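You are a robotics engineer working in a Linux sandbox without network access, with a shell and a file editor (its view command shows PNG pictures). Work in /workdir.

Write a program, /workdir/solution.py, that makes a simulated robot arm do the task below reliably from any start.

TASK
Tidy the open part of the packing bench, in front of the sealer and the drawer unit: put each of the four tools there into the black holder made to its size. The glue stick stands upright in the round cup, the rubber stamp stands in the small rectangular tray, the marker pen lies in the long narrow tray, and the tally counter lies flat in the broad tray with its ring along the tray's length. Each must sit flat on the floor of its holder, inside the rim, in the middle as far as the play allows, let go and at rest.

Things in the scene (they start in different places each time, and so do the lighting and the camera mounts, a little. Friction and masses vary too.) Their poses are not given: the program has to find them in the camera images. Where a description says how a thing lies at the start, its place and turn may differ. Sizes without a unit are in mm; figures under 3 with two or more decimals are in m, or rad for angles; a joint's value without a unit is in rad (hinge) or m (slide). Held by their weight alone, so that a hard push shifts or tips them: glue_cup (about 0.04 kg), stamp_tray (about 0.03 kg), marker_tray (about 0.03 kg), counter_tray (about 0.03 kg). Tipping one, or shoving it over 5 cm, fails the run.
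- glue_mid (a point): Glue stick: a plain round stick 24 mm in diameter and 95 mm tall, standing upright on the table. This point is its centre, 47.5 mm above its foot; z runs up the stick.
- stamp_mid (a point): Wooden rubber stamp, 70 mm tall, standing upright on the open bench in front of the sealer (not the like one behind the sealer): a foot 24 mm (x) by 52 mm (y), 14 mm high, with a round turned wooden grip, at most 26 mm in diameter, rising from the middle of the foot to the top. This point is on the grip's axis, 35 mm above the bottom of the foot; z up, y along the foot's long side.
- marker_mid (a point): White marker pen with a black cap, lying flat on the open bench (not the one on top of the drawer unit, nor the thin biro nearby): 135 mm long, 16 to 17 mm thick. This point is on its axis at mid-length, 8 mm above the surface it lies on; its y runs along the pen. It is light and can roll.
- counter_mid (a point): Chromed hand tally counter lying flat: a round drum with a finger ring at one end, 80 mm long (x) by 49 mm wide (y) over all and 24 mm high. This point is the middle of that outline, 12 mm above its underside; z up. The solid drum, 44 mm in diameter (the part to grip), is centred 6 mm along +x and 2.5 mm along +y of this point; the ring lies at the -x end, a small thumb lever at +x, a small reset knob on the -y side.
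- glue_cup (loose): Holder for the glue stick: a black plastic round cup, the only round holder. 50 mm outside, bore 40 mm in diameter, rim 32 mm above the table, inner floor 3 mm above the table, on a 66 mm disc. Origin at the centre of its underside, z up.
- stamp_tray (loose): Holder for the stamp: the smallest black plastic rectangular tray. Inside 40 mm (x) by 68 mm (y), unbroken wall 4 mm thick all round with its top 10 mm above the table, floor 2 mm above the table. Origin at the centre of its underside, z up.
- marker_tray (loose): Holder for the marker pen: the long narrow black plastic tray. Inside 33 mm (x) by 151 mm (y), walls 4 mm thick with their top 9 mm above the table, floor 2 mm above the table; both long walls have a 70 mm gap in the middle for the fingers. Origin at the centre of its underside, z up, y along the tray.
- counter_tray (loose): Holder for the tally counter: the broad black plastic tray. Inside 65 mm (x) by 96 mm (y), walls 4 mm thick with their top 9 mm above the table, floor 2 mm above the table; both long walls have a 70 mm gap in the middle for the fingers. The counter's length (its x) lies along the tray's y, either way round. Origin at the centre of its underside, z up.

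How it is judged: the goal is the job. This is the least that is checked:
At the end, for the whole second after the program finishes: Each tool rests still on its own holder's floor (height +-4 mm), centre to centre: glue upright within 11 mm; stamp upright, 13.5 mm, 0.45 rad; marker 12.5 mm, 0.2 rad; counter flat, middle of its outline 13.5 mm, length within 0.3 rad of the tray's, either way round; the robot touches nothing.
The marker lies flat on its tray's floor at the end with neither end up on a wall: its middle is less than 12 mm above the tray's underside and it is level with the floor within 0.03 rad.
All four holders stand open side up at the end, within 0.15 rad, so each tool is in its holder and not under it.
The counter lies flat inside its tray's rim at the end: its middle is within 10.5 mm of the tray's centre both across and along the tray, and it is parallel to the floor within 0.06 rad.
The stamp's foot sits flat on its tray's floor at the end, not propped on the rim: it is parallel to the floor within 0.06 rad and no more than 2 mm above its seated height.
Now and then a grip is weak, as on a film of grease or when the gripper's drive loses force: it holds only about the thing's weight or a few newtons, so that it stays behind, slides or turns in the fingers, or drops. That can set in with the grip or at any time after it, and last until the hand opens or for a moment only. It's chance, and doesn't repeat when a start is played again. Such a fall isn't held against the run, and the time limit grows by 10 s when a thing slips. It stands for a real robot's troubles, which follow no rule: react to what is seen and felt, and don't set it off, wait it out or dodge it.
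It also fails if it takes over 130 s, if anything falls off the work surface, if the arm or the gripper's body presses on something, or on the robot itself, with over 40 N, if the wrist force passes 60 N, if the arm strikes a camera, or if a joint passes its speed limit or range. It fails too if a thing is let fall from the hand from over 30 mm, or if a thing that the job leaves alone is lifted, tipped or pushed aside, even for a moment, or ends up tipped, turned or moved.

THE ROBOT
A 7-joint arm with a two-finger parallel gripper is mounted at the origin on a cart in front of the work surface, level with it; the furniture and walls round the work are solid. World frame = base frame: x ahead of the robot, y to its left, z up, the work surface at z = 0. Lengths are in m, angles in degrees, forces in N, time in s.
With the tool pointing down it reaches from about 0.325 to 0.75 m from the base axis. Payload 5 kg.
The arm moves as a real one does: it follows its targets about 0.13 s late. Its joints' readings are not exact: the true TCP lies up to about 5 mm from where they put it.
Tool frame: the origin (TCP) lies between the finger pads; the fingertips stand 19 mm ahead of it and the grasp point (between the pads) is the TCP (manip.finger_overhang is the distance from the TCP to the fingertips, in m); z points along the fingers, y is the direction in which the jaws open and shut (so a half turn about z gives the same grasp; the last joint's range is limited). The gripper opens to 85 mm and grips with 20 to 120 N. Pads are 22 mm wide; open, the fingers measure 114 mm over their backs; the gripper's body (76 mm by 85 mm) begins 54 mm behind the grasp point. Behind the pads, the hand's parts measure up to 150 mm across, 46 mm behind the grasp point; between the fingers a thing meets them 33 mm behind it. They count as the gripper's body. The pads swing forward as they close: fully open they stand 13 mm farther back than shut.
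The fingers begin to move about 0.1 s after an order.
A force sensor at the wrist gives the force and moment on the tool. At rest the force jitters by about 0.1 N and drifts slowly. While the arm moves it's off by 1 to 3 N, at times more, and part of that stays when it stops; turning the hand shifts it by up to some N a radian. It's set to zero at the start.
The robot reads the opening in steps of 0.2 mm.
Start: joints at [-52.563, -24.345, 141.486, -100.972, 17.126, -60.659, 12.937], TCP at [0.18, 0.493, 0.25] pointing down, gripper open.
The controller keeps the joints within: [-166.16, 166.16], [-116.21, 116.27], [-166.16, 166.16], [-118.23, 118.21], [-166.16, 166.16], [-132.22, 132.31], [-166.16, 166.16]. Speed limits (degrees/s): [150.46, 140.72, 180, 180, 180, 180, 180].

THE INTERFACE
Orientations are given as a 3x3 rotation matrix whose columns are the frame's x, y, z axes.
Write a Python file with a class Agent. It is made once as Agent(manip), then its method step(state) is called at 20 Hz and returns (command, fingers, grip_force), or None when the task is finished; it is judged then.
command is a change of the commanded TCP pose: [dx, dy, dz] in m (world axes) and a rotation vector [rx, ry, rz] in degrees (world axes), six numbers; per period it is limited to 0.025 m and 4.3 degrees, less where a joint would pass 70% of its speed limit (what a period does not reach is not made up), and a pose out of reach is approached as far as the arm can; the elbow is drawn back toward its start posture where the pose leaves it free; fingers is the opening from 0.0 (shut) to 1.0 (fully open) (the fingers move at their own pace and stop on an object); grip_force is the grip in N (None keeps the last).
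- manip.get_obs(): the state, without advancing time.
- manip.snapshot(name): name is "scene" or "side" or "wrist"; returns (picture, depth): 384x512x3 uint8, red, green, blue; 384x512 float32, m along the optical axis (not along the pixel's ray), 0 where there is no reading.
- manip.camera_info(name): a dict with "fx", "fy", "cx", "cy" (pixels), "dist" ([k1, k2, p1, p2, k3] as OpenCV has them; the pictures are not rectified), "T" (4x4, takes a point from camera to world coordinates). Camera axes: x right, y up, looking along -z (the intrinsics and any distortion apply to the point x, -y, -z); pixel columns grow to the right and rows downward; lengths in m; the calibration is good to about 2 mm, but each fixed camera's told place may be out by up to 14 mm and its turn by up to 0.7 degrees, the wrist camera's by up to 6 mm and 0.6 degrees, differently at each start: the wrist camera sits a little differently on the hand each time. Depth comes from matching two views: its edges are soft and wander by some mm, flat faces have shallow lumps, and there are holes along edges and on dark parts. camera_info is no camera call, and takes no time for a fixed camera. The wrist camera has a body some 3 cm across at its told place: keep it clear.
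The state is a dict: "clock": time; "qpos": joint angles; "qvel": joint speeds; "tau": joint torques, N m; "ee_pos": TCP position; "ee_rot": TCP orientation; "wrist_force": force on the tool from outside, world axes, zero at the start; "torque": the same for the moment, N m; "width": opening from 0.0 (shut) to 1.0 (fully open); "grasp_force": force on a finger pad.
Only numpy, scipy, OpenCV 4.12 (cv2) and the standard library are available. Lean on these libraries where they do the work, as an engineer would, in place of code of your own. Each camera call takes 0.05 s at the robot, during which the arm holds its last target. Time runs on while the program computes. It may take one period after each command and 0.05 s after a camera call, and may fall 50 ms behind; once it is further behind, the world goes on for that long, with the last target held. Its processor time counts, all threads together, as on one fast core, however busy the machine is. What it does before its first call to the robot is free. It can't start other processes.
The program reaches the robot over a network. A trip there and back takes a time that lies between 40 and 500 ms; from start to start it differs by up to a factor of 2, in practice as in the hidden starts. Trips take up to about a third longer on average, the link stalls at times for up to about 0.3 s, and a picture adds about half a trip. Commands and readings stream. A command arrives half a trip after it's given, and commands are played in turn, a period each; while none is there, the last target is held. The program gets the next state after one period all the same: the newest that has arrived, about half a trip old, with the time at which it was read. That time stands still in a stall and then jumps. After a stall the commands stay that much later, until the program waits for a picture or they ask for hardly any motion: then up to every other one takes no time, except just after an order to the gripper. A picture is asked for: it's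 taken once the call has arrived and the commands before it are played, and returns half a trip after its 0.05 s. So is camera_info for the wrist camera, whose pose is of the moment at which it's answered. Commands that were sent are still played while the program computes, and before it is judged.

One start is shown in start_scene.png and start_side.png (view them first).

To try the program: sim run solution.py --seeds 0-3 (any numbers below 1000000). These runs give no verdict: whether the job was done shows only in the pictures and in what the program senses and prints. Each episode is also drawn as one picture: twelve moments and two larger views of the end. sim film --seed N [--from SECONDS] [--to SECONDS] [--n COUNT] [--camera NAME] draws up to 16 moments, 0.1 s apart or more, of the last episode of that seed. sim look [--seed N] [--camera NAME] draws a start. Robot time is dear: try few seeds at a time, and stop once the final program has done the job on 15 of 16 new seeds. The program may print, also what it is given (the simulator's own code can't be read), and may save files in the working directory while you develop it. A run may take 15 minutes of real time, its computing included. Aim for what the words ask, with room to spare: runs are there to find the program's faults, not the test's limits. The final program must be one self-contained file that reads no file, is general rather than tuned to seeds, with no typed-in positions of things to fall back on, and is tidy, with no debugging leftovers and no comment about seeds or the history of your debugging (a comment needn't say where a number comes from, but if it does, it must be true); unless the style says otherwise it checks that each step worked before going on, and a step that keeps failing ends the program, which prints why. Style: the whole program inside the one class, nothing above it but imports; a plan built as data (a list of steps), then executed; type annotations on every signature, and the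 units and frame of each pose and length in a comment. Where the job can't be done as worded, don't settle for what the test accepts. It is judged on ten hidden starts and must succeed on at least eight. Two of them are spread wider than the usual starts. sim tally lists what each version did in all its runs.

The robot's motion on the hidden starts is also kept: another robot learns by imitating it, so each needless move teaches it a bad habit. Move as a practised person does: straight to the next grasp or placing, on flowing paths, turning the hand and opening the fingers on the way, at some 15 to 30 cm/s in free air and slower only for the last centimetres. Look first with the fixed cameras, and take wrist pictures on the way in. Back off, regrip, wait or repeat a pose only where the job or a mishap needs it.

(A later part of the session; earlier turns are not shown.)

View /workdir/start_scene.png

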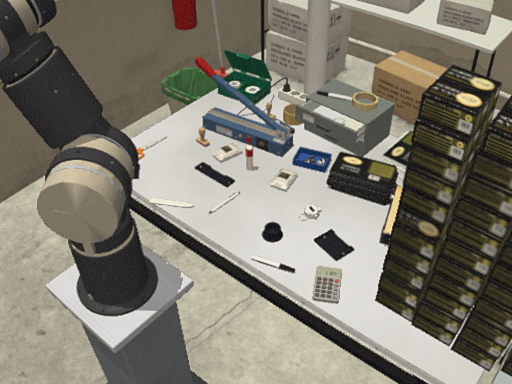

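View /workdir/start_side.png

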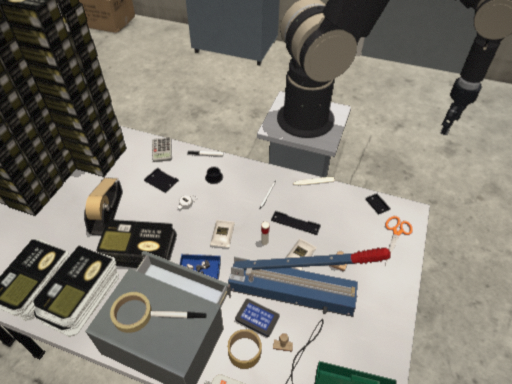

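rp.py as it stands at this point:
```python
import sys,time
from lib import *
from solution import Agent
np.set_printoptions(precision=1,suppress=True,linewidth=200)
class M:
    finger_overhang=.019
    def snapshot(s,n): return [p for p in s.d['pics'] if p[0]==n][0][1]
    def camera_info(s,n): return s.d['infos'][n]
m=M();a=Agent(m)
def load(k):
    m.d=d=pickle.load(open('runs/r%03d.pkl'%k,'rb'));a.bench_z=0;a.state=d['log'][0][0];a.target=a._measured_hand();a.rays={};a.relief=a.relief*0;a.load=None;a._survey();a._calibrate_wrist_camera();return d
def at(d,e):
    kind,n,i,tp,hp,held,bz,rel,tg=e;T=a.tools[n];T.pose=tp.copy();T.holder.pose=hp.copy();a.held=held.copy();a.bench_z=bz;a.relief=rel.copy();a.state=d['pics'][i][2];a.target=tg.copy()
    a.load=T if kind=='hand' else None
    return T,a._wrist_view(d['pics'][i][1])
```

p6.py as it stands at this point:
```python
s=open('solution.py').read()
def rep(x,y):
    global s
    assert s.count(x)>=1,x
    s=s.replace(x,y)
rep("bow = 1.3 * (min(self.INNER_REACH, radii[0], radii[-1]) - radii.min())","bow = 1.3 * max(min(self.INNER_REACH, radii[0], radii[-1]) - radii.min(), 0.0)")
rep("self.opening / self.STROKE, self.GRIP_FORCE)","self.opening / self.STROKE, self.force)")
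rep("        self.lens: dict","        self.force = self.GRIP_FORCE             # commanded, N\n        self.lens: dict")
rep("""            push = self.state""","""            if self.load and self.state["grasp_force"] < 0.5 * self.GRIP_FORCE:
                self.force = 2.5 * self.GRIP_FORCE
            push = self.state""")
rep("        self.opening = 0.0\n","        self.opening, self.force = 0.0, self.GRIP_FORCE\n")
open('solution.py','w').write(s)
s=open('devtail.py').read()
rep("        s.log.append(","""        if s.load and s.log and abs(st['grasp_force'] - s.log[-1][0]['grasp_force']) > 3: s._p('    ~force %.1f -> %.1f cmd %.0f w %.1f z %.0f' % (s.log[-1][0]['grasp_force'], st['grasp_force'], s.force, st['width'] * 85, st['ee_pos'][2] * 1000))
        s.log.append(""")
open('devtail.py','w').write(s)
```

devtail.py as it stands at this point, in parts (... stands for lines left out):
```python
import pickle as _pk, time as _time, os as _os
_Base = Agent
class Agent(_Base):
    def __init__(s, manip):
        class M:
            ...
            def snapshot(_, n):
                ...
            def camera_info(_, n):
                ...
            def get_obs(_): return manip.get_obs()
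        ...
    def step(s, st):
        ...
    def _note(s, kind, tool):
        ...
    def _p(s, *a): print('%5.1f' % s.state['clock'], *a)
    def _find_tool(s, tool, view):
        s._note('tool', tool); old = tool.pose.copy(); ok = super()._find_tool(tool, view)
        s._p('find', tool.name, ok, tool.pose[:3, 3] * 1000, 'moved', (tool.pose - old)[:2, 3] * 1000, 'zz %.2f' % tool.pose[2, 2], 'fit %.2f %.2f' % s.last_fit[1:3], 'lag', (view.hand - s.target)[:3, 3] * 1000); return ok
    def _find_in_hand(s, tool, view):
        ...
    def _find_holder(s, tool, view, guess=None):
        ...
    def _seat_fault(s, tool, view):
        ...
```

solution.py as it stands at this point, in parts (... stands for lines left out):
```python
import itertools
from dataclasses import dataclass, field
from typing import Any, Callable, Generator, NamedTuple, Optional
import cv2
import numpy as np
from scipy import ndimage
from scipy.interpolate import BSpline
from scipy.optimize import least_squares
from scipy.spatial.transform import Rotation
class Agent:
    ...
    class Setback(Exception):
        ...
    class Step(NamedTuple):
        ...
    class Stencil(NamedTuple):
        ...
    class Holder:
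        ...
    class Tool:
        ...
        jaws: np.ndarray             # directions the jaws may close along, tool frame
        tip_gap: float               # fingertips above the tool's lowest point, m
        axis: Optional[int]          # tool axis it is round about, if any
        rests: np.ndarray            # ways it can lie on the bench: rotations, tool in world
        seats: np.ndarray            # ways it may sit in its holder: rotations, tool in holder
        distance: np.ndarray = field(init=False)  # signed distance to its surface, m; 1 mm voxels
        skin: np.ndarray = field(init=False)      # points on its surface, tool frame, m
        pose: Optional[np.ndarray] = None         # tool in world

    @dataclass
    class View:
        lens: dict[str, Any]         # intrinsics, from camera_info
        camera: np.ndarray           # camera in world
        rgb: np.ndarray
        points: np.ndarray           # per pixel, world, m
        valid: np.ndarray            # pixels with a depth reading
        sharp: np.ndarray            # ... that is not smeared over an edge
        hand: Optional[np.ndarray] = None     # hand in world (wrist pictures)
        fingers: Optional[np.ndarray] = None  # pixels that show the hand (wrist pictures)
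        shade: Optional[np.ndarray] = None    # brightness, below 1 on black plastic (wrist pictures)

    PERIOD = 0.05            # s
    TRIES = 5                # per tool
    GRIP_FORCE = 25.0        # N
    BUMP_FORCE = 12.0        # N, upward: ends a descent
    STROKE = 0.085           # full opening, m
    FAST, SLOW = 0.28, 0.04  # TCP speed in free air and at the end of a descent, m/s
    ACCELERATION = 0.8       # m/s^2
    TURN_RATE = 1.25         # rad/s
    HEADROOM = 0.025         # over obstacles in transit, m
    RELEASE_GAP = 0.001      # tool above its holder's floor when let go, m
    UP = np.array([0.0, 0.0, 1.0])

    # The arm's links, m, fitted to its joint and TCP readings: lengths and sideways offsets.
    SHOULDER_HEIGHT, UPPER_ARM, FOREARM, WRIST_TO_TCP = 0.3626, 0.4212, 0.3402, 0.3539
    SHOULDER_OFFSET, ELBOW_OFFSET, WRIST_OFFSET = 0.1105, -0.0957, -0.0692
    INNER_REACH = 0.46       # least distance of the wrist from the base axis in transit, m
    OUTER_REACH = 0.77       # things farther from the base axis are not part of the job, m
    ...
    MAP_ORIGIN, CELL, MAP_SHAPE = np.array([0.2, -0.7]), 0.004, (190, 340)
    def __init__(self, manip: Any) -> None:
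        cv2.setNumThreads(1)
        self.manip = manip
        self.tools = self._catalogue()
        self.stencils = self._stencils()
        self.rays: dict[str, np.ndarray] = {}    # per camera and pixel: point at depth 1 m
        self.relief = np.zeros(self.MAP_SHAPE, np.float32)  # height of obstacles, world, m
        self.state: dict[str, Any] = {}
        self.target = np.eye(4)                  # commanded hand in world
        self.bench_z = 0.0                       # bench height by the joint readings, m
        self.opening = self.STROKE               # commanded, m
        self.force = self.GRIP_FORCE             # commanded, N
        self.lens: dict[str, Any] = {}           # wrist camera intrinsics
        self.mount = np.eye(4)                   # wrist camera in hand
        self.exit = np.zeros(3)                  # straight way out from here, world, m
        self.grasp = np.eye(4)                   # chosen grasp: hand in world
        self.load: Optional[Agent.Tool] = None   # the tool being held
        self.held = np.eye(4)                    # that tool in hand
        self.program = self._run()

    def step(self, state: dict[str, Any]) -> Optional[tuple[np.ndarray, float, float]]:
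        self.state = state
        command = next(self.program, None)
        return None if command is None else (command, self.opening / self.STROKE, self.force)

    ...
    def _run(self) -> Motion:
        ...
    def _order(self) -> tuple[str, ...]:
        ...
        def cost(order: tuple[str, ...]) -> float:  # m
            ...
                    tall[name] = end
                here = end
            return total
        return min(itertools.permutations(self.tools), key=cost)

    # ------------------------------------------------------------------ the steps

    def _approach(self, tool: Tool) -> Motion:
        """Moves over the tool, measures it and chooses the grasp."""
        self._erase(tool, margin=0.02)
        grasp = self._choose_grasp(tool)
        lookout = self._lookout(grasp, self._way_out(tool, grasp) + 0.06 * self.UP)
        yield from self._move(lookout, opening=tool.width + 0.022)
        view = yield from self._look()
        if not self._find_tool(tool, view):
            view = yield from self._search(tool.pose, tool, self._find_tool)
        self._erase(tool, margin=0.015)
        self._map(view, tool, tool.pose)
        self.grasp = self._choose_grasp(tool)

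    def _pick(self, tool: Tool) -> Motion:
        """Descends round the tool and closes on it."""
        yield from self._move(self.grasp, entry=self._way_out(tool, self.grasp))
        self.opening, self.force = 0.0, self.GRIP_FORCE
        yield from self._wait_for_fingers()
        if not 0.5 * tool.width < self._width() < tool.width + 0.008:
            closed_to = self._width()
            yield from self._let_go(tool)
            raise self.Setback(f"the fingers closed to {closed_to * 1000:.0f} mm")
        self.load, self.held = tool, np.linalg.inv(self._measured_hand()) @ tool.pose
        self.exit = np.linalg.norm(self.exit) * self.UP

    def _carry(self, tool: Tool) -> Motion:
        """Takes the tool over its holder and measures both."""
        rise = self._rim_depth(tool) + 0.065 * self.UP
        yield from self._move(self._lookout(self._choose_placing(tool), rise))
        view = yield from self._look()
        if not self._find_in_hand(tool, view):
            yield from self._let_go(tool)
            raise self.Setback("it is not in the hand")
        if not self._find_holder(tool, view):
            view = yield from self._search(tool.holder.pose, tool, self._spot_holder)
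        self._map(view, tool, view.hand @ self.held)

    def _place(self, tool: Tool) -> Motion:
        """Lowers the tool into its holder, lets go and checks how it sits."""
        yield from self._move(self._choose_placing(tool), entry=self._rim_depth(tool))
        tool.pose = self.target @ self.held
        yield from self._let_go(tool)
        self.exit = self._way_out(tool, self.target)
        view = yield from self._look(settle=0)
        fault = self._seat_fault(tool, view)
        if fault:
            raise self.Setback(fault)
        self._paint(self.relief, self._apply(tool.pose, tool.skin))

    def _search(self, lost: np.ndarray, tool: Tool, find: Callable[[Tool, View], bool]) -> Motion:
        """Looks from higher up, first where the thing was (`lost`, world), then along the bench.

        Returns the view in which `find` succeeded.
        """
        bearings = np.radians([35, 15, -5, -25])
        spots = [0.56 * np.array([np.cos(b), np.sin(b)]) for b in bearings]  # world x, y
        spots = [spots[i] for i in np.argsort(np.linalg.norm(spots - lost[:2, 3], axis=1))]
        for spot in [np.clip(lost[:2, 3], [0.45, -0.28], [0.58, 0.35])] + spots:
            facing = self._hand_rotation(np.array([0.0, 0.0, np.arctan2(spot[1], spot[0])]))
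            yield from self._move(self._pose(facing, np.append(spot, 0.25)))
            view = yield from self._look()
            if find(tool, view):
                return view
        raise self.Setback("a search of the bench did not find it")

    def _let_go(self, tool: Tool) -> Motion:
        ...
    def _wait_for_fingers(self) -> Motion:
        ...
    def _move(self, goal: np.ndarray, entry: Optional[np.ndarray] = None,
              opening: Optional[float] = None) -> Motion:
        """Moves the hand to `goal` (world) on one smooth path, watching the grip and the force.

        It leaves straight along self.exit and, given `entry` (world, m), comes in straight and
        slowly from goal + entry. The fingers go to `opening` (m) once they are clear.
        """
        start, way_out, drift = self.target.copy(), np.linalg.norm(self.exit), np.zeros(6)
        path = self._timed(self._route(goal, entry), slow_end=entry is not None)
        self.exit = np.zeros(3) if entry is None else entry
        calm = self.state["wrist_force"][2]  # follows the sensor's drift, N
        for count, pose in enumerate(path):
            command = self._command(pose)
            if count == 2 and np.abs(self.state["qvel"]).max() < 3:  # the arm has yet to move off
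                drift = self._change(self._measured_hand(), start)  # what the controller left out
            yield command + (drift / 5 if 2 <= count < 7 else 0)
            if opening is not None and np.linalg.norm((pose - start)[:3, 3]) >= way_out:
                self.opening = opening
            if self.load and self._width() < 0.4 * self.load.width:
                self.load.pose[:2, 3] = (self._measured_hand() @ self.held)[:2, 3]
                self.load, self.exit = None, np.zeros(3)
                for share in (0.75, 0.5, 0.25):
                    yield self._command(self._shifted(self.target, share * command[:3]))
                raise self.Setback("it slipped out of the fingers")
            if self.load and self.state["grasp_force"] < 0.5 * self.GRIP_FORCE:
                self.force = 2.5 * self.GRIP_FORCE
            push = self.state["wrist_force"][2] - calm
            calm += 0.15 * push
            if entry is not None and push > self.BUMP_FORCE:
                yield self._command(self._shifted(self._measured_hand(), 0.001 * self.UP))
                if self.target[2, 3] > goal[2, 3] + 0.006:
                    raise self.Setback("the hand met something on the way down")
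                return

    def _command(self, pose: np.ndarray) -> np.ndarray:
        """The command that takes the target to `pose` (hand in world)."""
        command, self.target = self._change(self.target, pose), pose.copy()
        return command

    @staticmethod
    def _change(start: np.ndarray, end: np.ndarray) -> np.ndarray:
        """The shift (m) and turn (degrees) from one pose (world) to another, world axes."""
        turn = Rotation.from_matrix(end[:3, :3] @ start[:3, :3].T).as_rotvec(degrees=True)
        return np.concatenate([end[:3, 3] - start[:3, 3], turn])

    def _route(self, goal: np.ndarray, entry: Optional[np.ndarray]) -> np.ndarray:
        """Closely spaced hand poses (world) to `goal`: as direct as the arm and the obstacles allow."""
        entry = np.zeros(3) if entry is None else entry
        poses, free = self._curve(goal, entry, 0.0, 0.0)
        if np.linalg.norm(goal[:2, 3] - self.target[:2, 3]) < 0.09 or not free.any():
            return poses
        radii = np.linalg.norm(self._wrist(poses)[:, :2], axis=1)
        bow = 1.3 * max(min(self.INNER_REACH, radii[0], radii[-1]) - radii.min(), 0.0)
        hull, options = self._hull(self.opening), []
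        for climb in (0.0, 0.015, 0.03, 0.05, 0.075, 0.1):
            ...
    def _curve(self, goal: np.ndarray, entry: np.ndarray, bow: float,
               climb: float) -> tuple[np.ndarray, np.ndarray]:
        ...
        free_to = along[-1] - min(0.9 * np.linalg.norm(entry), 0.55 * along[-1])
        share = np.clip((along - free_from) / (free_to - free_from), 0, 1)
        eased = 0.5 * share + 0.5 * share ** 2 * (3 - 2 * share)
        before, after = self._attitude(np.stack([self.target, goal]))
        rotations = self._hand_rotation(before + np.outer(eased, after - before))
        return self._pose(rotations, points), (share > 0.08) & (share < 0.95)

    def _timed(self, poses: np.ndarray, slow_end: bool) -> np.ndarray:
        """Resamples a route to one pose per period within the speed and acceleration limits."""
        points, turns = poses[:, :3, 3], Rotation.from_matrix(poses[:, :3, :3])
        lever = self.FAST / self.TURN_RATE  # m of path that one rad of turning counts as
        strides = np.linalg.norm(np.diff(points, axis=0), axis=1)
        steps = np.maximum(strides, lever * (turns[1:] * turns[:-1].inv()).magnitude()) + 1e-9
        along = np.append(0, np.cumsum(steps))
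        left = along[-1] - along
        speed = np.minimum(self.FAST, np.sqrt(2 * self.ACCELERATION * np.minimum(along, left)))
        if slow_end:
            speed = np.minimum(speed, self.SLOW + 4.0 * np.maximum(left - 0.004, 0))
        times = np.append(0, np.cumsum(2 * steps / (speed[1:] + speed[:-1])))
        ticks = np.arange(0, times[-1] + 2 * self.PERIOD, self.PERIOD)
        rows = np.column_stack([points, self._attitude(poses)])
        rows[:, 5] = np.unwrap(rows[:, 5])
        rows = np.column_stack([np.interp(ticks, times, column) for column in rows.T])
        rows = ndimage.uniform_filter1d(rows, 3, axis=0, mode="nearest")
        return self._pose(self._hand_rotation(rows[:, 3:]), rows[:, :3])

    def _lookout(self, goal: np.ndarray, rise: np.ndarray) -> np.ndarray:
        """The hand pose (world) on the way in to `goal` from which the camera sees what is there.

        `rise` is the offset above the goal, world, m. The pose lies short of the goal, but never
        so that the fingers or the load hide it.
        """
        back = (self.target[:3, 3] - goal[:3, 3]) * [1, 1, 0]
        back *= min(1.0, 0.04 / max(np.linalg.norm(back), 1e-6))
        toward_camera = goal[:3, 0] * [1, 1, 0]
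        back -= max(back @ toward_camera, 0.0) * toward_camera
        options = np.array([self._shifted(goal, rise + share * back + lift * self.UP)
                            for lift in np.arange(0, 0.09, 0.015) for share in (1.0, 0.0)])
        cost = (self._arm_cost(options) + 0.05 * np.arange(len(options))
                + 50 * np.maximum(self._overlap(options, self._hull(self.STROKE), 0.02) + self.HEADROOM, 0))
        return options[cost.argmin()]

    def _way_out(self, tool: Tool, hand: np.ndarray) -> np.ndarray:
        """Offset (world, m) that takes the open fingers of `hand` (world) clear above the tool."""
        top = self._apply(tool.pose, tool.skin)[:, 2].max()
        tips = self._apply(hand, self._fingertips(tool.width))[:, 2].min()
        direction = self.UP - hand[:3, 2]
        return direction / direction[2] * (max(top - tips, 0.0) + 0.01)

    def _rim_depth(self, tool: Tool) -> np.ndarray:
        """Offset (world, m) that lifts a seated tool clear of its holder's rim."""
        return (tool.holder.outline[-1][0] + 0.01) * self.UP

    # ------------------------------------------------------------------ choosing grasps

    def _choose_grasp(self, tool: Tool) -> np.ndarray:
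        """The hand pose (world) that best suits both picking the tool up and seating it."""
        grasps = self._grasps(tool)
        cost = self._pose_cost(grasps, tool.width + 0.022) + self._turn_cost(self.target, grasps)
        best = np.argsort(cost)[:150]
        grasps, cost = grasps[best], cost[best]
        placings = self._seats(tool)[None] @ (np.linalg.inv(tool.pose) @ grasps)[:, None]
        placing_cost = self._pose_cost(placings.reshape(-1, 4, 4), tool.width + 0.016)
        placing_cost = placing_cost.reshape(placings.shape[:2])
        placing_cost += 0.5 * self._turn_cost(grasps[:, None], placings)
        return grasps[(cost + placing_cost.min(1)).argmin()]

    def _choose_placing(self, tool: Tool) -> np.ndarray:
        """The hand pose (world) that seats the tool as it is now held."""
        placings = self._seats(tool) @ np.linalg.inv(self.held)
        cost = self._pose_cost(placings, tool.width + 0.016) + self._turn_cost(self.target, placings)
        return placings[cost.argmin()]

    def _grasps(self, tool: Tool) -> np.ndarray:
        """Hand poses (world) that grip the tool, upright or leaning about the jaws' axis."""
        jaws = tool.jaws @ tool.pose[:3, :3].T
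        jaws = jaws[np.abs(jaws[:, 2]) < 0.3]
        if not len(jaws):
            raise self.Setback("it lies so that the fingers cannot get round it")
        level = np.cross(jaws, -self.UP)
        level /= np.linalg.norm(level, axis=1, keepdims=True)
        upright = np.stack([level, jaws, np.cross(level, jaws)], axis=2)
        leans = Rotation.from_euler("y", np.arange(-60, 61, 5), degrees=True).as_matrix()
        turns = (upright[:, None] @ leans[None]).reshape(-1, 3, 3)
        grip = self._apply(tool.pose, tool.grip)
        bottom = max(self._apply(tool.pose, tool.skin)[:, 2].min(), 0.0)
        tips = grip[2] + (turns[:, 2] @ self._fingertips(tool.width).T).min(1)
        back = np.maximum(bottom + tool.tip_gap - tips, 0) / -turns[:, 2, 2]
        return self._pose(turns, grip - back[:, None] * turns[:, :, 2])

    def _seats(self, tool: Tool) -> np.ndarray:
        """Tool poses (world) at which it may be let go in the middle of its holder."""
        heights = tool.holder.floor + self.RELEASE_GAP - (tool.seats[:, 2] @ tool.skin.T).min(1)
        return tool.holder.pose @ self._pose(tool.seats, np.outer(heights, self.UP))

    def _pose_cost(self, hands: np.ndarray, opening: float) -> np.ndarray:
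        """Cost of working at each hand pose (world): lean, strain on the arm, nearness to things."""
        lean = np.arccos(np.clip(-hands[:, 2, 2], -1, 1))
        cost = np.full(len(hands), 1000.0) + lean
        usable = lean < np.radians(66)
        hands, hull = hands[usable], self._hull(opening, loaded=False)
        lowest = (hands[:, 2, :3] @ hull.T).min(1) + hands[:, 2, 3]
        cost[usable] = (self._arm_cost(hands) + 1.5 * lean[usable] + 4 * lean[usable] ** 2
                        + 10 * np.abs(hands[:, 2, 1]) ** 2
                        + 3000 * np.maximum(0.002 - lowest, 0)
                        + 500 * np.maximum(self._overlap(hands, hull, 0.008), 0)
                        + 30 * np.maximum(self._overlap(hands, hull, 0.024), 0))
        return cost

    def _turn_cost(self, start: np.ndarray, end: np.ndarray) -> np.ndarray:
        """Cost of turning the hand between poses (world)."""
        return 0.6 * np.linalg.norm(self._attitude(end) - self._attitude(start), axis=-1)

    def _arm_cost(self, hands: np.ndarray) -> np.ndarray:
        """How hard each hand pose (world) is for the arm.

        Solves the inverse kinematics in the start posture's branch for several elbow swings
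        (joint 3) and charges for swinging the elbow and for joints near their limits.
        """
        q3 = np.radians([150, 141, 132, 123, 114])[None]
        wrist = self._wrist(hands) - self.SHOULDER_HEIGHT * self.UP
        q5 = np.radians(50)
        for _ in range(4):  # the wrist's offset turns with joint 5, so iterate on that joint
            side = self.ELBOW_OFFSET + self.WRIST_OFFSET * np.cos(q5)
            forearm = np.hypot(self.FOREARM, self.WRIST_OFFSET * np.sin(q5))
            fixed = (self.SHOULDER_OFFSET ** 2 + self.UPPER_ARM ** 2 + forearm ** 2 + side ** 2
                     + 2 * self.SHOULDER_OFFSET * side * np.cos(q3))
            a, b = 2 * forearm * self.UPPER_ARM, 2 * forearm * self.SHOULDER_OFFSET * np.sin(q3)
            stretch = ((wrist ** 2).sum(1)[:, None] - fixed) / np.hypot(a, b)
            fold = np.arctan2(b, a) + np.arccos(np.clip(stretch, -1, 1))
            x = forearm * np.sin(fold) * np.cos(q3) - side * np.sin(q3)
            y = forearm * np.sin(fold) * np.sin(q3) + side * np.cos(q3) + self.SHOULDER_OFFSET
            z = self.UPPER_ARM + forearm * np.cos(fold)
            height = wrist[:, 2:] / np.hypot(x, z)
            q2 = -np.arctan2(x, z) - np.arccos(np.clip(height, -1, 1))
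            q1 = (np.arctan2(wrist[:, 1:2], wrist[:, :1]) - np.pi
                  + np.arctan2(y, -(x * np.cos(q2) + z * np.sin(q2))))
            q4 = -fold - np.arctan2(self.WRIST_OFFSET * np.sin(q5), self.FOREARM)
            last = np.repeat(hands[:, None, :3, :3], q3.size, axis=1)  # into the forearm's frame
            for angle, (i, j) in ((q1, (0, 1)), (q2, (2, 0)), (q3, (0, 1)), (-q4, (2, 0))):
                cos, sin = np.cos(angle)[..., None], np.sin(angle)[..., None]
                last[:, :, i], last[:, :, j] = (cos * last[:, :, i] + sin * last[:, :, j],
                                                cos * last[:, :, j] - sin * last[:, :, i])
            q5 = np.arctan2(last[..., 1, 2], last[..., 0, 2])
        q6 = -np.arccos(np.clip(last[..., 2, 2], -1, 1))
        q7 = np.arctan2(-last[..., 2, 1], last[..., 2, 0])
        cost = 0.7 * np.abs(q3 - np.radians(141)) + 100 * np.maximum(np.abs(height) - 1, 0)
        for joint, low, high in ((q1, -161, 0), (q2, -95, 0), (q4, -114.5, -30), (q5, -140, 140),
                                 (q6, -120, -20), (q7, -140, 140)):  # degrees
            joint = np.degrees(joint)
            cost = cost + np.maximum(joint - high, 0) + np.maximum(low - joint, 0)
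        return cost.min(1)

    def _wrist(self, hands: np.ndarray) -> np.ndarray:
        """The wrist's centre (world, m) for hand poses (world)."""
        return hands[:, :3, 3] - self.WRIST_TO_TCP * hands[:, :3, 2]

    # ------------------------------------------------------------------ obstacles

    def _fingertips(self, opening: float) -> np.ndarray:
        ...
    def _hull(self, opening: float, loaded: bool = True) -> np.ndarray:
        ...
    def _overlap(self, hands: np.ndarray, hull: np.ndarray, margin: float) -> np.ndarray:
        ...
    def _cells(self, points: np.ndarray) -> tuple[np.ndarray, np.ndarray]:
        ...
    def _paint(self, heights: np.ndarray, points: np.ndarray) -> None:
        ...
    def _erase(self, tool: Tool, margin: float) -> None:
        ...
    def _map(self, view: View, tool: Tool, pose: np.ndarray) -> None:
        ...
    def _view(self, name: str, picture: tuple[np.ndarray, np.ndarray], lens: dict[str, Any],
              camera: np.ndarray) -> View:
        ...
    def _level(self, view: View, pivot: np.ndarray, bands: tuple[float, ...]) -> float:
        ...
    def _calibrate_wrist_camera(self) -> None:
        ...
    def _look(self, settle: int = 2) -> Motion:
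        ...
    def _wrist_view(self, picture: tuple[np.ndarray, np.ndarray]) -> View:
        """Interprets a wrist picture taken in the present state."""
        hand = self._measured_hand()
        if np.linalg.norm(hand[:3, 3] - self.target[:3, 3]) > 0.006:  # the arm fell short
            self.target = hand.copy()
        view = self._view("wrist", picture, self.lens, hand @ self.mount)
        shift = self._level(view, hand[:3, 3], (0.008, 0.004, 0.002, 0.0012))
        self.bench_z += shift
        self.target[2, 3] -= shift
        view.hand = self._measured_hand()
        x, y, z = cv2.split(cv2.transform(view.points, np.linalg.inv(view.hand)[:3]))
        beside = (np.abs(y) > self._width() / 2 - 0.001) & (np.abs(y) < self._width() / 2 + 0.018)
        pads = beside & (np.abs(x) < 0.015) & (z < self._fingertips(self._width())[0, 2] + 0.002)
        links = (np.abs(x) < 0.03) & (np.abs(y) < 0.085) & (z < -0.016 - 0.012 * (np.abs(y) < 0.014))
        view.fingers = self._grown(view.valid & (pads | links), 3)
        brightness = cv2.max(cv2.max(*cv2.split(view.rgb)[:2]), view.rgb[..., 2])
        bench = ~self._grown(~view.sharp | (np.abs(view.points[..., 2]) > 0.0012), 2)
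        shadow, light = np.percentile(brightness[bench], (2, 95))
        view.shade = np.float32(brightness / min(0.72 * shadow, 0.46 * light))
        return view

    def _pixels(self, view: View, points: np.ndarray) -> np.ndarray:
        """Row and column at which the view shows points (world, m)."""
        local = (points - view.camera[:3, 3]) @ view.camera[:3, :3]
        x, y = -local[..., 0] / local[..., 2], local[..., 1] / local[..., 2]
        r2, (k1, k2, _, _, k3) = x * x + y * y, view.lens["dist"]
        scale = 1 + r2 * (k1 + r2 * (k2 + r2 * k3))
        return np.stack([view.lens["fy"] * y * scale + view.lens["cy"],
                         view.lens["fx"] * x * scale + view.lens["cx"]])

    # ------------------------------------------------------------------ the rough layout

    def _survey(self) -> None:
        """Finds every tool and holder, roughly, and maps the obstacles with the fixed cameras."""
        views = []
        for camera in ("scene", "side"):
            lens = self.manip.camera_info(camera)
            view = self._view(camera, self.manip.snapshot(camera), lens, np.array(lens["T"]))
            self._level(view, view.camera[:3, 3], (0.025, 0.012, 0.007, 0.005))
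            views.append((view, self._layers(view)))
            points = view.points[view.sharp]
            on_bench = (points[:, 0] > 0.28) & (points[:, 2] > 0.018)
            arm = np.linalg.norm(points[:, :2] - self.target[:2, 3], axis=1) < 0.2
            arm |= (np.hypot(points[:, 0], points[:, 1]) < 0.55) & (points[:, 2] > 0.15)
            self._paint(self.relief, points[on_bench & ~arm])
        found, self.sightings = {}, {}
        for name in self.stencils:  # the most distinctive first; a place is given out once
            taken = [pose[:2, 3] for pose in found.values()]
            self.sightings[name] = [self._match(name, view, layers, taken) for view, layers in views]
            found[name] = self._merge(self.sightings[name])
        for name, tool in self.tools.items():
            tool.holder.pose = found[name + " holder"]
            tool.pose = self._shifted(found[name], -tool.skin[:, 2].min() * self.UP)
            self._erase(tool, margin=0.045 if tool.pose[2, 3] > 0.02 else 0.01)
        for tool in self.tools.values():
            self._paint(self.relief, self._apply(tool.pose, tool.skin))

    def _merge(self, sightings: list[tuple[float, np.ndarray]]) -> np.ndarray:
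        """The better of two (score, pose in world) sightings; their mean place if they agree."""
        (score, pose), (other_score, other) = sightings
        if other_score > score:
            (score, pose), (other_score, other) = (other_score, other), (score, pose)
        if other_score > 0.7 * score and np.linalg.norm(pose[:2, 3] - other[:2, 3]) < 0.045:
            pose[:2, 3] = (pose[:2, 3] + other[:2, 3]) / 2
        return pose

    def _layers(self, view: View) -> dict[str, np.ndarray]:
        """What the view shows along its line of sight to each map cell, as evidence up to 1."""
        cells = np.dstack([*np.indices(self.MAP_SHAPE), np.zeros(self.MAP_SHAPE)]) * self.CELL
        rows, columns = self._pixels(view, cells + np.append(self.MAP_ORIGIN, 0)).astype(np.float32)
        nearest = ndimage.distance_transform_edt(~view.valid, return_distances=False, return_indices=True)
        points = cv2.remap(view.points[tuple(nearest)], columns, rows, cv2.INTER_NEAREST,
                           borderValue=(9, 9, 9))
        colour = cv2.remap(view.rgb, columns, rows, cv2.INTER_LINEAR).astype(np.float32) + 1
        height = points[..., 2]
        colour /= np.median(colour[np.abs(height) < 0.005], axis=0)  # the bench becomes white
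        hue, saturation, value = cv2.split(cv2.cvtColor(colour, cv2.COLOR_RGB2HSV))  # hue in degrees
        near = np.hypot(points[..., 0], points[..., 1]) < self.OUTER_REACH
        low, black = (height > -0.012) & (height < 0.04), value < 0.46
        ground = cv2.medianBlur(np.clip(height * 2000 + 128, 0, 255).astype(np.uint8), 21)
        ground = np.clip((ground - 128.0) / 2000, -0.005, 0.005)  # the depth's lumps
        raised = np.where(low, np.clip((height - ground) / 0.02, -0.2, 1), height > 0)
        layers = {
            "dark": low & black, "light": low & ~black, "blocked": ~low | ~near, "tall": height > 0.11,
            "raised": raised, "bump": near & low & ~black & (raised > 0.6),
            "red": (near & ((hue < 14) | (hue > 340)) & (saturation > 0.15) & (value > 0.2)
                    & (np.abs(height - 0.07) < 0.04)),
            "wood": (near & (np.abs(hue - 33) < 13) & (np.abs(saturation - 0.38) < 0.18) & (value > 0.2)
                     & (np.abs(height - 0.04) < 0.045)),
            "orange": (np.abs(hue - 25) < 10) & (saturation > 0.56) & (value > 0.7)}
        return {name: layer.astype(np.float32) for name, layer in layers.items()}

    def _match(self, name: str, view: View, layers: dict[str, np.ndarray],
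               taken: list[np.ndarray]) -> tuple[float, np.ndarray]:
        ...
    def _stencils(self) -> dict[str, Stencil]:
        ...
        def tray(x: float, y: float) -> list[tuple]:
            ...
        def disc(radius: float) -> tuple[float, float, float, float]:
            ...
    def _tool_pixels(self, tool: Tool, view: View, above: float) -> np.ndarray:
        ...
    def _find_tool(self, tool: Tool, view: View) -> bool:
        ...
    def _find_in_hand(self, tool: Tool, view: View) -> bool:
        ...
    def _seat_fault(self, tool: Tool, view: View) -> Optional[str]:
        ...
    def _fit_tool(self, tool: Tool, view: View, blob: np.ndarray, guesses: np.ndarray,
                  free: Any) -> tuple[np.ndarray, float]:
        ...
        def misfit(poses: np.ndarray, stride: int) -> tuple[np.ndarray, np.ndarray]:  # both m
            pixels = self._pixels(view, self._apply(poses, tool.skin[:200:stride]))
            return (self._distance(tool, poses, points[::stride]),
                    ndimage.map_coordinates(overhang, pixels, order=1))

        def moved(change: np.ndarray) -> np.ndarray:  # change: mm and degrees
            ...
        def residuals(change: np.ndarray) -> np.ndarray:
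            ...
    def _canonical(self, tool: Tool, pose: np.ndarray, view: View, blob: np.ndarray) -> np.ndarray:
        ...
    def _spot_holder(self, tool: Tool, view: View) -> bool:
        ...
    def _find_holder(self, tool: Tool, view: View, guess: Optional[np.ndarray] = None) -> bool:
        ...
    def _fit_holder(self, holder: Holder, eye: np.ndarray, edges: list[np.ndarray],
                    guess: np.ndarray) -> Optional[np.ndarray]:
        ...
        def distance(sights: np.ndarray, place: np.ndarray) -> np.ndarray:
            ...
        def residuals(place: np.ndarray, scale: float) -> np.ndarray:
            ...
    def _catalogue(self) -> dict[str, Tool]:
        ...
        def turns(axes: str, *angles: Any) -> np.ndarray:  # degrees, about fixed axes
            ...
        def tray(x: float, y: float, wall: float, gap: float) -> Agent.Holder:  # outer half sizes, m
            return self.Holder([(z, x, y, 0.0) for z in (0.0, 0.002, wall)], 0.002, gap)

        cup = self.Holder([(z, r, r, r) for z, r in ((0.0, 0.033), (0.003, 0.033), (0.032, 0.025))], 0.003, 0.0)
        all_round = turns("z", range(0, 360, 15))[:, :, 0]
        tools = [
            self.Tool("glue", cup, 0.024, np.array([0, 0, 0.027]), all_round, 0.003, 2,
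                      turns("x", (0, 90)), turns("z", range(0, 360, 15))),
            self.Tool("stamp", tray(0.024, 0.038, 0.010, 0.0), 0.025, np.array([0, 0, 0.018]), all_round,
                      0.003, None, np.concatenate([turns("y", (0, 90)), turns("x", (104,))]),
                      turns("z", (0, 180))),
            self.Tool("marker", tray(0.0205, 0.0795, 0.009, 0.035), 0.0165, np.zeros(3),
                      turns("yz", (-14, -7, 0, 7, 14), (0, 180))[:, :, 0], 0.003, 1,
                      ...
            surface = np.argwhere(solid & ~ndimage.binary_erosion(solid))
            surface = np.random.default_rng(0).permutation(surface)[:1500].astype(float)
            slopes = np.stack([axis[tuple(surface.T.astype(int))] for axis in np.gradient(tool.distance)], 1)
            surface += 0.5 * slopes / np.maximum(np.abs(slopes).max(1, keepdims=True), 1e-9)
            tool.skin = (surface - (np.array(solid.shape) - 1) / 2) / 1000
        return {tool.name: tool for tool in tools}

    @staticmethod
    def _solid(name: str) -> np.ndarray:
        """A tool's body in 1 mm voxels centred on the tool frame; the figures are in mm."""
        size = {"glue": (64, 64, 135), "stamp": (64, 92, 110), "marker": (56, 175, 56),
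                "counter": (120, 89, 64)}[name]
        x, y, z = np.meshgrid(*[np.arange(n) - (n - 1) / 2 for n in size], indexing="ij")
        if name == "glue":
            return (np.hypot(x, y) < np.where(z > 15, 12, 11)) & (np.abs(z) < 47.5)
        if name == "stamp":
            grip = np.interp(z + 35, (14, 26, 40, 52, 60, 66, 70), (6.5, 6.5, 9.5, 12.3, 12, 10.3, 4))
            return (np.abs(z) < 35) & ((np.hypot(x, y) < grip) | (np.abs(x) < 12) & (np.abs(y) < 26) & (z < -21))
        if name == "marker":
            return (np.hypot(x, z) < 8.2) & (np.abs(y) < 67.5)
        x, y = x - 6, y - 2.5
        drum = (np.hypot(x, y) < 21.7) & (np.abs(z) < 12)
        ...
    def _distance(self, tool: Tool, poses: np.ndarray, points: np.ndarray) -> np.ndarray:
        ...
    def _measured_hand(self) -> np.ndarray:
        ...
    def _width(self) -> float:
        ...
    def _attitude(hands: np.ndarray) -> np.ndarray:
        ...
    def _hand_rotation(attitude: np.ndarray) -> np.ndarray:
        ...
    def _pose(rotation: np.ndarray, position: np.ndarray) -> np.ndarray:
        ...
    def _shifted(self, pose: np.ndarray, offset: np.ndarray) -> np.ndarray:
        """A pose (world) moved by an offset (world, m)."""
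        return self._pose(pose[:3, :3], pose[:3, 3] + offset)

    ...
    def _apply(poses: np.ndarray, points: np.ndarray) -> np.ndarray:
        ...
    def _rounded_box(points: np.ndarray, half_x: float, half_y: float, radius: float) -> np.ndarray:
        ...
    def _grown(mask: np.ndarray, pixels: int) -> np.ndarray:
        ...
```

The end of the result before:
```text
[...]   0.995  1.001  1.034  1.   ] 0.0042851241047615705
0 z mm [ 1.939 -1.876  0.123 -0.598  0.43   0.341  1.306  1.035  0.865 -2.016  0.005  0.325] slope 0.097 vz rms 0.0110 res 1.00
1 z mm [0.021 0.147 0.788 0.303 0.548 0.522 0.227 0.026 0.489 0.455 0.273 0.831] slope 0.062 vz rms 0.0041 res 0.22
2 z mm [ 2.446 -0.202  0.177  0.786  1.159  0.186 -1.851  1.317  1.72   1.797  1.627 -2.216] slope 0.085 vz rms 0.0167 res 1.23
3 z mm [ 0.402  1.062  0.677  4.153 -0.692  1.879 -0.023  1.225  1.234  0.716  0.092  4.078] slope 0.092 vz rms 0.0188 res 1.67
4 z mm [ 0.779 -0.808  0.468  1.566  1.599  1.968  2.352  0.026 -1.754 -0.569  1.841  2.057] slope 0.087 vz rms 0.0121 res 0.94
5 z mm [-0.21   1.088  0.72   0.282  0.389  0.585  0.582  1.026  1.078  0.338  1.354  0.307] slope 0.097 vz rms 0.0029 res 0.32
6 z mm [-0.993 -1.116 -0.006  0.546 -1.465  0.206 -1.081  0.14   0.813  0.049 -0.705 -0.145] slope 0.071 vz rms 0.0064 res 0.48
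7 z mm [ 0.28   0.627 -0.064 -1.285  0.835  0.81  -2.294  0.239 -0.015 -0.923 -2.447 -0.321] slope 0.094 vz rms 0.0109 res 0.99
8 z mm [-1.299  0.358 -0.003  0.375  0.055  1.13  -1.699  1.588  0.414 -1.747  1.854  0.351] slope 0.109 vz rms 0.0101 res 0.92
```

```bash
cd /workdir; cat > p7.py <<'E'
s=open('solution.py').read()
def rep(x,y):
    global s
    assert s.count(x)>=1,x
    s=s.replace(x,y)
def span(x,y,new):
    global s
    a=s.index(x);b=s.index(y,a);s=s[:a]+new+s[b:]
# no squeeze
rep("self.opening / self.STROKE, self.force)","self.opening / self.STROKE, self.GRIP_FORCE)")
rep("        self.force = self.GRIP_FORCE             # commanded, N\n","")
rep("""            if self.load and self.state["grasp_force"] < 0.5 * self.GRIP_FORCE:
                self.force = 2.5 * self.GRIP_FORCE
""","")
rep("self.opening, self.force = 0.0, self.GRIP_FORCE","self.opening = 0.0")
rep("GRIP_FORCE = 25.0 ","GRIP_FORCE = 20.0 ");rep("TRIES = 5 ","TRIES = 6 ");rep("RELEASE_GAP = 0.001 ","RELEASE_GAP = 0.003 ")
rep("    ACCELERATION = 0.8       # m/s^2\n","    RINGING = 0.55           # s: the arm's sway period; speed changes are spread over it\n    PICTURE_AGE = 0.09       # s: a picture is this much older than the state read after it\n")
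span("    def _timed(","    def _way_out(",'''    def _timed(self, poses: np.ndarray, slow_end: bool) -> np.ndarray:
        """Resamples a route (hand in world) to one pose per period, with gentle changes of speed."""
        points, turns = poses[:, :3, 3], Rotation.from_matrix(poses[:, :3, :3])
        lever = self.FAST / self.TURN_RATE  # m of path that one rad of turning counts as
        strides = np.linalg.norm(np.diff(points, axis=0), axis=1)
        steps = np.maximum(strides, lever * (turns[1:] * turns[:-1].inv()).magnitude()) + 1e-9
        along = np.append(0, np.cumsum(steps))
        slow = slow_end & (along[-1] - along[1:] < 0.008)
        times = np.append(0, np.cumsum(steps / np.where(slow, self.SLOW, self.FAST)))
        progress = np.interp(np.arange(0, times[-1] + self.PERIOD, self.PERIOD), times, along)
        window = round(self.RINGING / self.PERIOD)
        progress = np.convolve(np.pad(progress, window - 1, mode="edge"), np.ones(window) / window, "valid")
        rows = np.column_stack([points, self._attitude(poses)])
        rows[:, 5] = np.unwrap(rows[:, 5])
        rows = np.column_stack([np.interp(progress[1:], along, column) for column in rows.T])
        return self._pose(self._hand_rotation(rows[:, 3:]), rows[:, :3])

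    def _lookout(self, goal: np.ndarray, rise: np.ndarray, subject: np.ndarray) -> np.ndarray:
        """The hand pose (world) on the way in to `goal` from which the camera sees `subject`.

        `rise` is the offset above the goal and `subject` a point, both world, m. The pose lies short
        of the goal if it can, with the subject in the part of the picture above the fingers.
        """
        back = (self.target[:3, 3] - goal[:3, 3]) * [1, 1, 0]
        back *= min(1.0, 0.04 / max(np.linalg.norm(back), 1e-6))
        ahead = np.cross(self.UP, goal[:3, 1])
        lifts, shares, shifts = np.array(list(itertools.product(
            np.arange(0, 0.09, 0.015), (1.0, 0.0), np.arange(-0.12, 0.121, 0.015)))).T
        offsets = rise + np.outer(lifts, self.UP) + np.outer(shares, back) + np.outer(shifts, ahead)
        options = self._shifted(goal, offsets)
        row, _ = self._pixels(self.lens, goal @ self.mount, subject - offsets)
        cost = (self._arm_cost(options) + 8 * lifts + 6 * np.abs(shifts) + 0.2 * (1 - shares)
                + 0.03 * np.maximum(np.abs(row - 150) - 60, 0)
                + 50 * np.maximum(self._overlap(options, self._hull(self.STROKE), 0.02) + self.HEADROOM, 0))
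        return options[cost.argmin()]

''')
rep('''        """A pose (world) moved by an offset (world, m)."""
        return self._pose(pose[:3, :3], pose[:3, 3] + offset)''','''        """A pose (world) moved by one or more offsets (world, m)."""
        return self._pose(np.broadcast_to(pose[:3, :3], offset.shape[:-1] + (3, 3)), pose[:3, 3] + offset)''')
span("    def _pixels(","    # ------------------------------------------------------------------ the rough",'''    @staticmethod
    def _pixels(lens: dict[str, Any], camera: np.ndarray, points: np.ndarray) -> np.ndarray:
        """Row and column at which a camera (pose in world) shows points (world, m)."""
        local = (points - camera[:3, 3]) @ camera[:3, :3]
        x, y = -local[..., 0] / local[..., 2], local[..., 1] / local[..., 2]
        r2, (k1, k2, _, _, k3) = x * x + y * y, lens["dist"]
        scale = 1 + r2 * (k1 + r2 * (k2 + r2 * k3))
        return np.stack([lens["fy"] * y * scale + lens["cy"], lens["fx"] * x * scale + lens["cx"]])

''')
rep("self._pixels(view, ","self._pixels(view.lens, view.camera, ")
rep('''                drift = self._change(self._measured_hand(), start)  # what the controller left out
''','''                drift = self._change(self._measured_hand(), start)  # what the controller left out
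                drift *= np.linalg.norm(drift[:3]) > 0.003 or np.linalg.norm(drift[3:]) > 1
''')
span("    def _approach(","    def _pick(",'''    def _approach(self, tool: Tool) -> Motion:
        """Moves over the tool, measures it and chooses the grasp."""
        self._erase(tool, margin=0.02)
        grasp = self._choose_grasp(tool)
        lookout = self._lookout(grasp, self._way_out(tool, grasp) + 0.06 * self.UP, tool.pose[:3, 3])
        yield from self._move(lookout, opening=tool.width + 0.022)
        view = yield from self._look()
        if not self._find_tool(tool, view):
            view = yield from self._search(tool.pose, tool, self._find_tool)
        for _ in range(12):  # a round tool that fell may still be rolling
            if not tool.dropped or tool.axis is None or abs(tool.pose[2, tool.axis]) > 0.9:
                break
            before = tool.pose[:3, 3].copy()
            view = yield from self._look(settle=4)
            if not self._find_tool(tool, view):
                raise self.Setback("it rolled out of sight")
            tool.dropped = np.linalg.norm(tool.pose[:3, 3] - before) > 0.0015
        self._erase(tool, margin=0.015)
        self._map(view, tool, tool.pose)
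        self.grasp = self._choose_grasp(tool)

''')
span("    def _carry(","    def _search(",'''    def _carry(self, tool: Tool) -> Motion:
        """Takes the tool over its holder and measures both."""
        placing, rise = self._choose_placing(tool), self._rim_depth(tool) + 0.065 * self.UP
        yield from self._move(self._lookout(placing, rise, (placing @ self.held)[:3, 3] * [1, 1, 0]))
        view = yield from self._look()
        if not self._find_in_hand(tool, view):
            tool.pose[:2, 3], tool.dropped = view.hand[:2, 3], True
            self.load = None
            raise self.Setback("it is not in the hand")
        if tool.stopover is None and not self._find_holder(tool, view):
            view = yield from self._search(tool.holder.pose, tool, self._spot_holder)
        self._map(view, tool, view.hand @ self.held)

    def _place(self, tool: Tool) -> Motion:
        """Lowers the tool into its holder, lets go and checks how it sits."""
        yield from self._move(self._choose_placing(tool), entry=self._rim_depth(tool))
        tool.pose = self.target @ self.held
        yield from self._let_go(tool)
        self.exit = self._way_out(tool, self.target)
        if tool.stopover is not None:
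            raise self.Setback("set down on the bench for a better grip")
        view = yield from self._look(settle=0)
        fault = self._seat_fault(tool, view)
        if fault:
            raise self.Setback(fault)
        self._paint(self.relief, self._apply(tool.pose, tool.skin))

''')
rep("                self.load, self.exit = None, np.zeros(3)\n","                self.load.dropped = True\n                self.load, self.exit = None, np.zeros(3)\n")
rep("        pose: Optional[np.ndarray] = None         # tool in world\n","""        pose: Optional[np.ndarray] = None         # tool in world
        stopover: Optional[np.ndarray] = None     # where to set it down for a regrip: tool in world
        dropped: bool = False                     # it fell and has not been seen at rest since
""")
span("    def _choose_grasp(","    def _pose_cost(",'''    def _choose_grasp(self, tool: Tool) -> np.ndarray:
        """The hand pose (world) to pick the tool up with.

        If no one grasp will do for both picking and seating, as when a tool has toppled, it also
        sets a stopover on the bench.
        """
        seats, tool.stopover = self._seats(tool), None
        cost, grasp, _ = self._best_grasp(tool, tool.pose, seats)
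        if cost > 15:
            for stops in self._stopovers(tool):
                first, other, stop = self._best_grasp(tool, tool.pose, stops)
                total = first + min(self._best_grasp(tool, stop, seats)[0], 30) + 8
                if total < cost:
                    cost, grasp, tool.stopover = total, other, stop
        self.last_cost = cost
        return grasp

    def _best_grasp(self, tool: Tool, pose: np.ndarray,
                    ends: np.ndarray) -> tuple[float, np.ndarray, np.ndarray]:
        """Cost, hand pose and end of the easiest way from `pose` to one of `ends` (all in world)."""
        grasps = self._grasps(tool, pose)
        cost = self._pose_cost(grasps, tool.width + 0.022) + self._turn_cost(self.target, grasps)
        best = np.argsort(cost)[:150]
        grasps, cost = grasps[best], cost[best, None]
        placings = ends[None] @ (np.linalg.inv(pose) @ grasps)[:, None]
        cost = cost + self._pose_cost(placings.reshape(-1, 4, 4), tool.width + 0.016).reshape(len(best), -1)
        cost += 0.5 * self._turn_cost(grasps[:, None], placings)
        grasp, end = np.unravel_index(cost.argmin(), cost.shape)
        return cost.min(), grasps[grasp], ends[end]

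    def _choose_placing(self, tool: Tool) -> np.ndarray:
        """The hand pose (world) that puts the tool down as it is now held."""
        ends = self._seats(tool) if tool.stopover is None else tool.stopover[None]
        placings = ends @ np.linalg.inv(self.held)
        cost = self._pose_cost(placings, tool.width + 0.016) + self._turn_cost(self.target, placings)
        return placings[cost.argmin()]

    def _grasps(self, tool: Tool, pose: np.ndarray) -> np.ndarray:
        """Hand poses (world) that grip the tool at `pose`, upright or leaning about the jaws' axis."""
        jaws = tool.jaws @ pose[:3, :3].T
        jaws = jaws[np.abs(jaws[:, 2]) < 0.3]
        if not len(jaws):
            raise self.Setback("it lies so that the fingers cannot get round it")
        level = np.cross(jaws, -self.UP)
        level /= np.linalg.norm(level, axis=1, keepdims=True)
        upright = np.stack([level, jaws, np.cross(level, jaws)], axis=2)
        leans = Rotation.from_euler("y", np.arange(-60, 61, 5), degrees=True).as_matrix()
        turns = (upright[:, None] @ leans[None]).reshape(-1, 3, 3)
        grip = self._apply(pose, tool.grip)
        bottom = max(self._apply(pose, tool.skin)[:, 2].min(), 0.0)
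        tips = grip[2] + (turns[:, 2] @ self._fingertips(tool.width).T).min(1)
        back = np.maximum(bottom + tool.tip_gap - tips, 0) / -turns[:, 2, 2]
        return self._pose(turns, grip - back[:, None] * turns[:, :, 2])

    def _seats(self, tool: Tool) -> np.ndarray:
        """Tool poses (world) at which it may be let go in the middle of its holder."""
        return tool.holder.pose @ self._resting(tool, tool.seats, tool.holder.floor * self.UP)

    def _stopovers(self, tool: Tool) -> list[np.ndarray]:
        """Sets of tool poses (world) on a free spot within easy reach: the right way up at any
        yaw, or, if it has toppled, lying across the arm's reach so that the hand can lean."""
        occupied = self.relief > 0
        for other in self.tools.values():
            _, x, y, _ = other.holder.outline[0]
            area = np.mgrid[-x:x:8j, -y:y:16j, 0:1].reshape(3, -1).T
            occupied[self._cells(self._apply(other.holder.pose, area))] = True
        room = np.minimum(ndimage.distance_transform_edt(~occupied) * self.CELL, 0.085)
        places = self.MAP_ORIGIN + self.CELL * np.moveaxis(np.indices(self.MAP_SHAPE), 0, -1)
        easy = (np.abs(np.linalg.norm(places, axis=2) - 0.54) < 0.07) & (np.abs(places[..., 1]) < 0.3)
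        merit = easy * (1 + room - 0.05 * np.linalg.norm(places - tool.pose[:2, 3], axis=2))
        spot = np.append(places[np.unravel_index(merit.argmax(), merit.shape)], 0)
        options = [Rotation.from_euler("z", np.arange(0, 360, 15), degrees=True).as_matrix()]
        if abs(tool.pose[2, 2]) < 0.5 and tool.name != "marker":
            outward = np.arctan2(spot[1], spot[0]) - np.arctan2(tool.pose[1, 2], tool.pose[0, 2])
            options += [Rotation.from_euler("z", [outward + side * np.pi / 2]).as_matrix() @ tool.pose[:3, :3]
                        for side in (-1, 1)]
        return [self._resting(tool, turns, spot) for turns in options]

    def _resting(self, tool: Tool, turns: np.ndarray, floor: np.ndarray) -> np.ndarray:
        """Tool poses with the given rotations, just clear above the point `floor` (m) of that frame."""
        heights = self.RELEASE_GAP - (turns[:, 2] @ tool.skin.T).min(1)
        return self._pose(turns, floor + np.outer(heights, self.UP))

''')
rep("return 0.6 * np.linalg.norm(self._attitude(end)","return 0.8 * np.linalg.norm(self._attitude(end)")
span("        cost = 0.7 * np.abs(q3","    def _wrist(",'''
        def excess(joint: np.ndarray, low: float, high: float) -> np.ndarray:  # limits and result: degrees
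            return np.maximum(np.degrees(joint) - high, 0) + np.maximum(low - np.degrees(joint), 0)

        arm = (0.7 * (q3.max() - q3) + 100 * np.maximum(np.abs(height) - 1, 0)
               + excess(q1, -162, 0) + excess(q2, -95, 0) + excess(q4, -115, -30))
        cost = arm + excess(q5, -140, 140) + 0.2 * excess(q6, -120, -20) + 0.3 * excess(q7, -135, 135)
        return cost[np.arange(len(cost)), arm.argmin(1)]

    def _hand_at(self, joints: np.ndarray) -> np.ndarray:
        """Hand in the base frame at the given joint angles (degrees)."""
        links = [(self.SHOULDER_OFFSET, self.SHOULDER_HEIGHT), (0, 0), (self.ELBOW_OFFSET, self.UPPER_ARM),
                 (0, 0), (self.WRIST_OFFSET, self.FOREARM), (0, 0), (0, self.WRIST_TO_TCP)]
        hand = np.eye(4)
        for axis, angle, (y, z) in zip("zyzyzyz", joints * [1, 1, 1, -1, 1, -1, 1], links):
            turn = Rotation.from_euler(axis, angle, degrees=True).as_matrix()
            hand = hand @ self._pose(turn, turn @ [0, y, z])
        return hand @ np.diag([-1, -1, 1, 1])

''')
rep('''        hand = self._measured_hand()
        if np.linalg.norm(hand[:3, 3] - self.target[:3, 3]) > 0.006:  # the arm fell short
            self.target = hand.copy()
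''','''        if np.linalg.norm((self._measured_hand() - self.target)[:3, 3]) > 0.008:  # the arm fell short
            self.target = self._measured_hand()
        joints = self.state["qpos"] - self.PICTURE_AGE * self.state["qvel"]
        hand = self._shifted(self._hand_at(joints), -self.bench_z * self.UP)
''')
rep("        view.hand = self._measured_hand()\n","        view.hand = self._shifted(hand, -shift * self.UP)\n")
rep("(0, 180))[:, :, 0], 0.003, 1,","(0, 180))[:, :, 0], 0.0035, 1,")
# yaw of stamp and counter from the fixed cameras
rep('''        for name, tool in self.tools.items():
            tool.holder.pose''','''        stamp = self.tools["stamp"].skin[:300]
        dial = np.mgrid[-0.014:0.014:11j, -0.014:0.014:11j, 0.024:1].reshape(3, -1).T
        display = (np.abs(dial[:, 0]) < 0.005) & (np.abs(dial[:, 1]) < 0.012)
        found["stamp"] = self._turned(found["stamp"], views, "wood", stamp + 0.035 * self.UP, np.ones(len(stamp)))
        found["counter"] = self._turned(found["counter"], views, "dim", dial, display - display.mean())
        for name, tool in self.tools.items():
            tool.holder.pose''')
rep('''    def _merge(''','''    def _turned(self, pose: np.ndarray, views: list[tuple[View, dict[str, np.ndarray]]], layer: str,
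                marks: np.ndarray, weights: np.ndarray) -> np.ndarray:
        """`pose` (world) at the yaw, up to a half turn, that best lays its marks (m) on a layer."""
        turns = Rotation.from_euler("z", np.arange(0, 180, 10), degrees=True).as_matrix()
        nudges = np.mgrid[-5:6, -5:6, 0:1].reshape(3, -1).T * self.CELL
        points = (marks @ turns.transpose(0, 2, 1))[:, None] + nudges[:, None] + pose[:3, 3]
        score = 0
        for view, layers in views:
            eye = view.camera[:3, 3]
            cells = self._cells(eye + (points - eye) * eye[2] / (eye[2] - points[..., 2:]))
            score = score + (layers[layer][cells] @ weights).max(1)
        return self._pose(turns[score.argmax()], pose[:3, 3])

    def _merge(''')
rep('''"raised": raised, "bump"''','''"raised": raised, "dim": low * np.clip(1 - value, 0, 1), "bump"''')
open('solution.py','w').write(s)
s=open('devtail.py').read()
rep("cmd %.0f ","");rep(" s.force,","")
rep("'zz %.2f' % tool.pose[2, 2],","'zz %.2f' % tool.pose[2, 2], 'dyaw %.0f' % ((np.degrees(np.arctan2(tool.pose[1,0],tool.pose[0,0])-np.arctan2(old[1,0],old[0,0]))+90)%180-90),")
s+='''    def _choose_grasp(s, tool):
        g = super()._choose_grasp(tool)
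        if s.last_cost > 6: s._p('  grasp cost %.1f lean %.0f stopover %s' % (s.last_cost, np.degrees(np.arccos(-g[2, 2])), None if tool.stopover is None else (tool.stopover[:3, 3] * 1000, tool.stopover[2, 2])))
        return g
'''
open('devtail.py','w').write(s)
E
python3 p7.py; cat > t_yaw.py <<'E'
from rp import *
for k in range(9):
    t=time.process_time();d=load(k);t=time.process_time()-t;co={n:a.tools[n].pose.copy() for n in ('stamp','counter')};out=[]
    for n in co:
        es=[e for e in d['ev'] if e[0]=='hand' and e[1]==n]
        if es: p=es[0][3];out.append('%s %.0f'%(n,(np.degrees(np.arctan2(p[1,0],p[0,0])-np.arctan2(co[n][1,0],co[n][0,0]))+90)%180-90))
    print(k,out,'%.2f'%t,np.abs(a._hand_at(a.state['qpos'])-a._measured_hand()).max())
E
OPENBLAS_NUM_THREADS=1 python3 t_yaw.py
```

```text
0 ['stamp 28', 'counter -13'] 0.36 0.00020497149267345582
1 ['stamp 5', 'counter -12'] 0.35 0.0002049731793982712
2 ['stamp 6'] 0.40 0.00020497145584658094
3 ['stamp -11', 'counter 4'] 0.37 0.00020497214932668761
4 ['stamp -10', 'counter 5'] 0.36 0.0002049731649141906
5 ['stamp -10', 'counter -4'] 0.39 0.00020497297438476503
6 ['stamp 10', 'counter 4'] 0.34 0.00020497190774748653
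7 ['stamp -8', 'counter -4'] 0.36 0.00020497142933645351
8 ['stamp 3', 'counter -0'] 0.37 0.00020497078921655199
```

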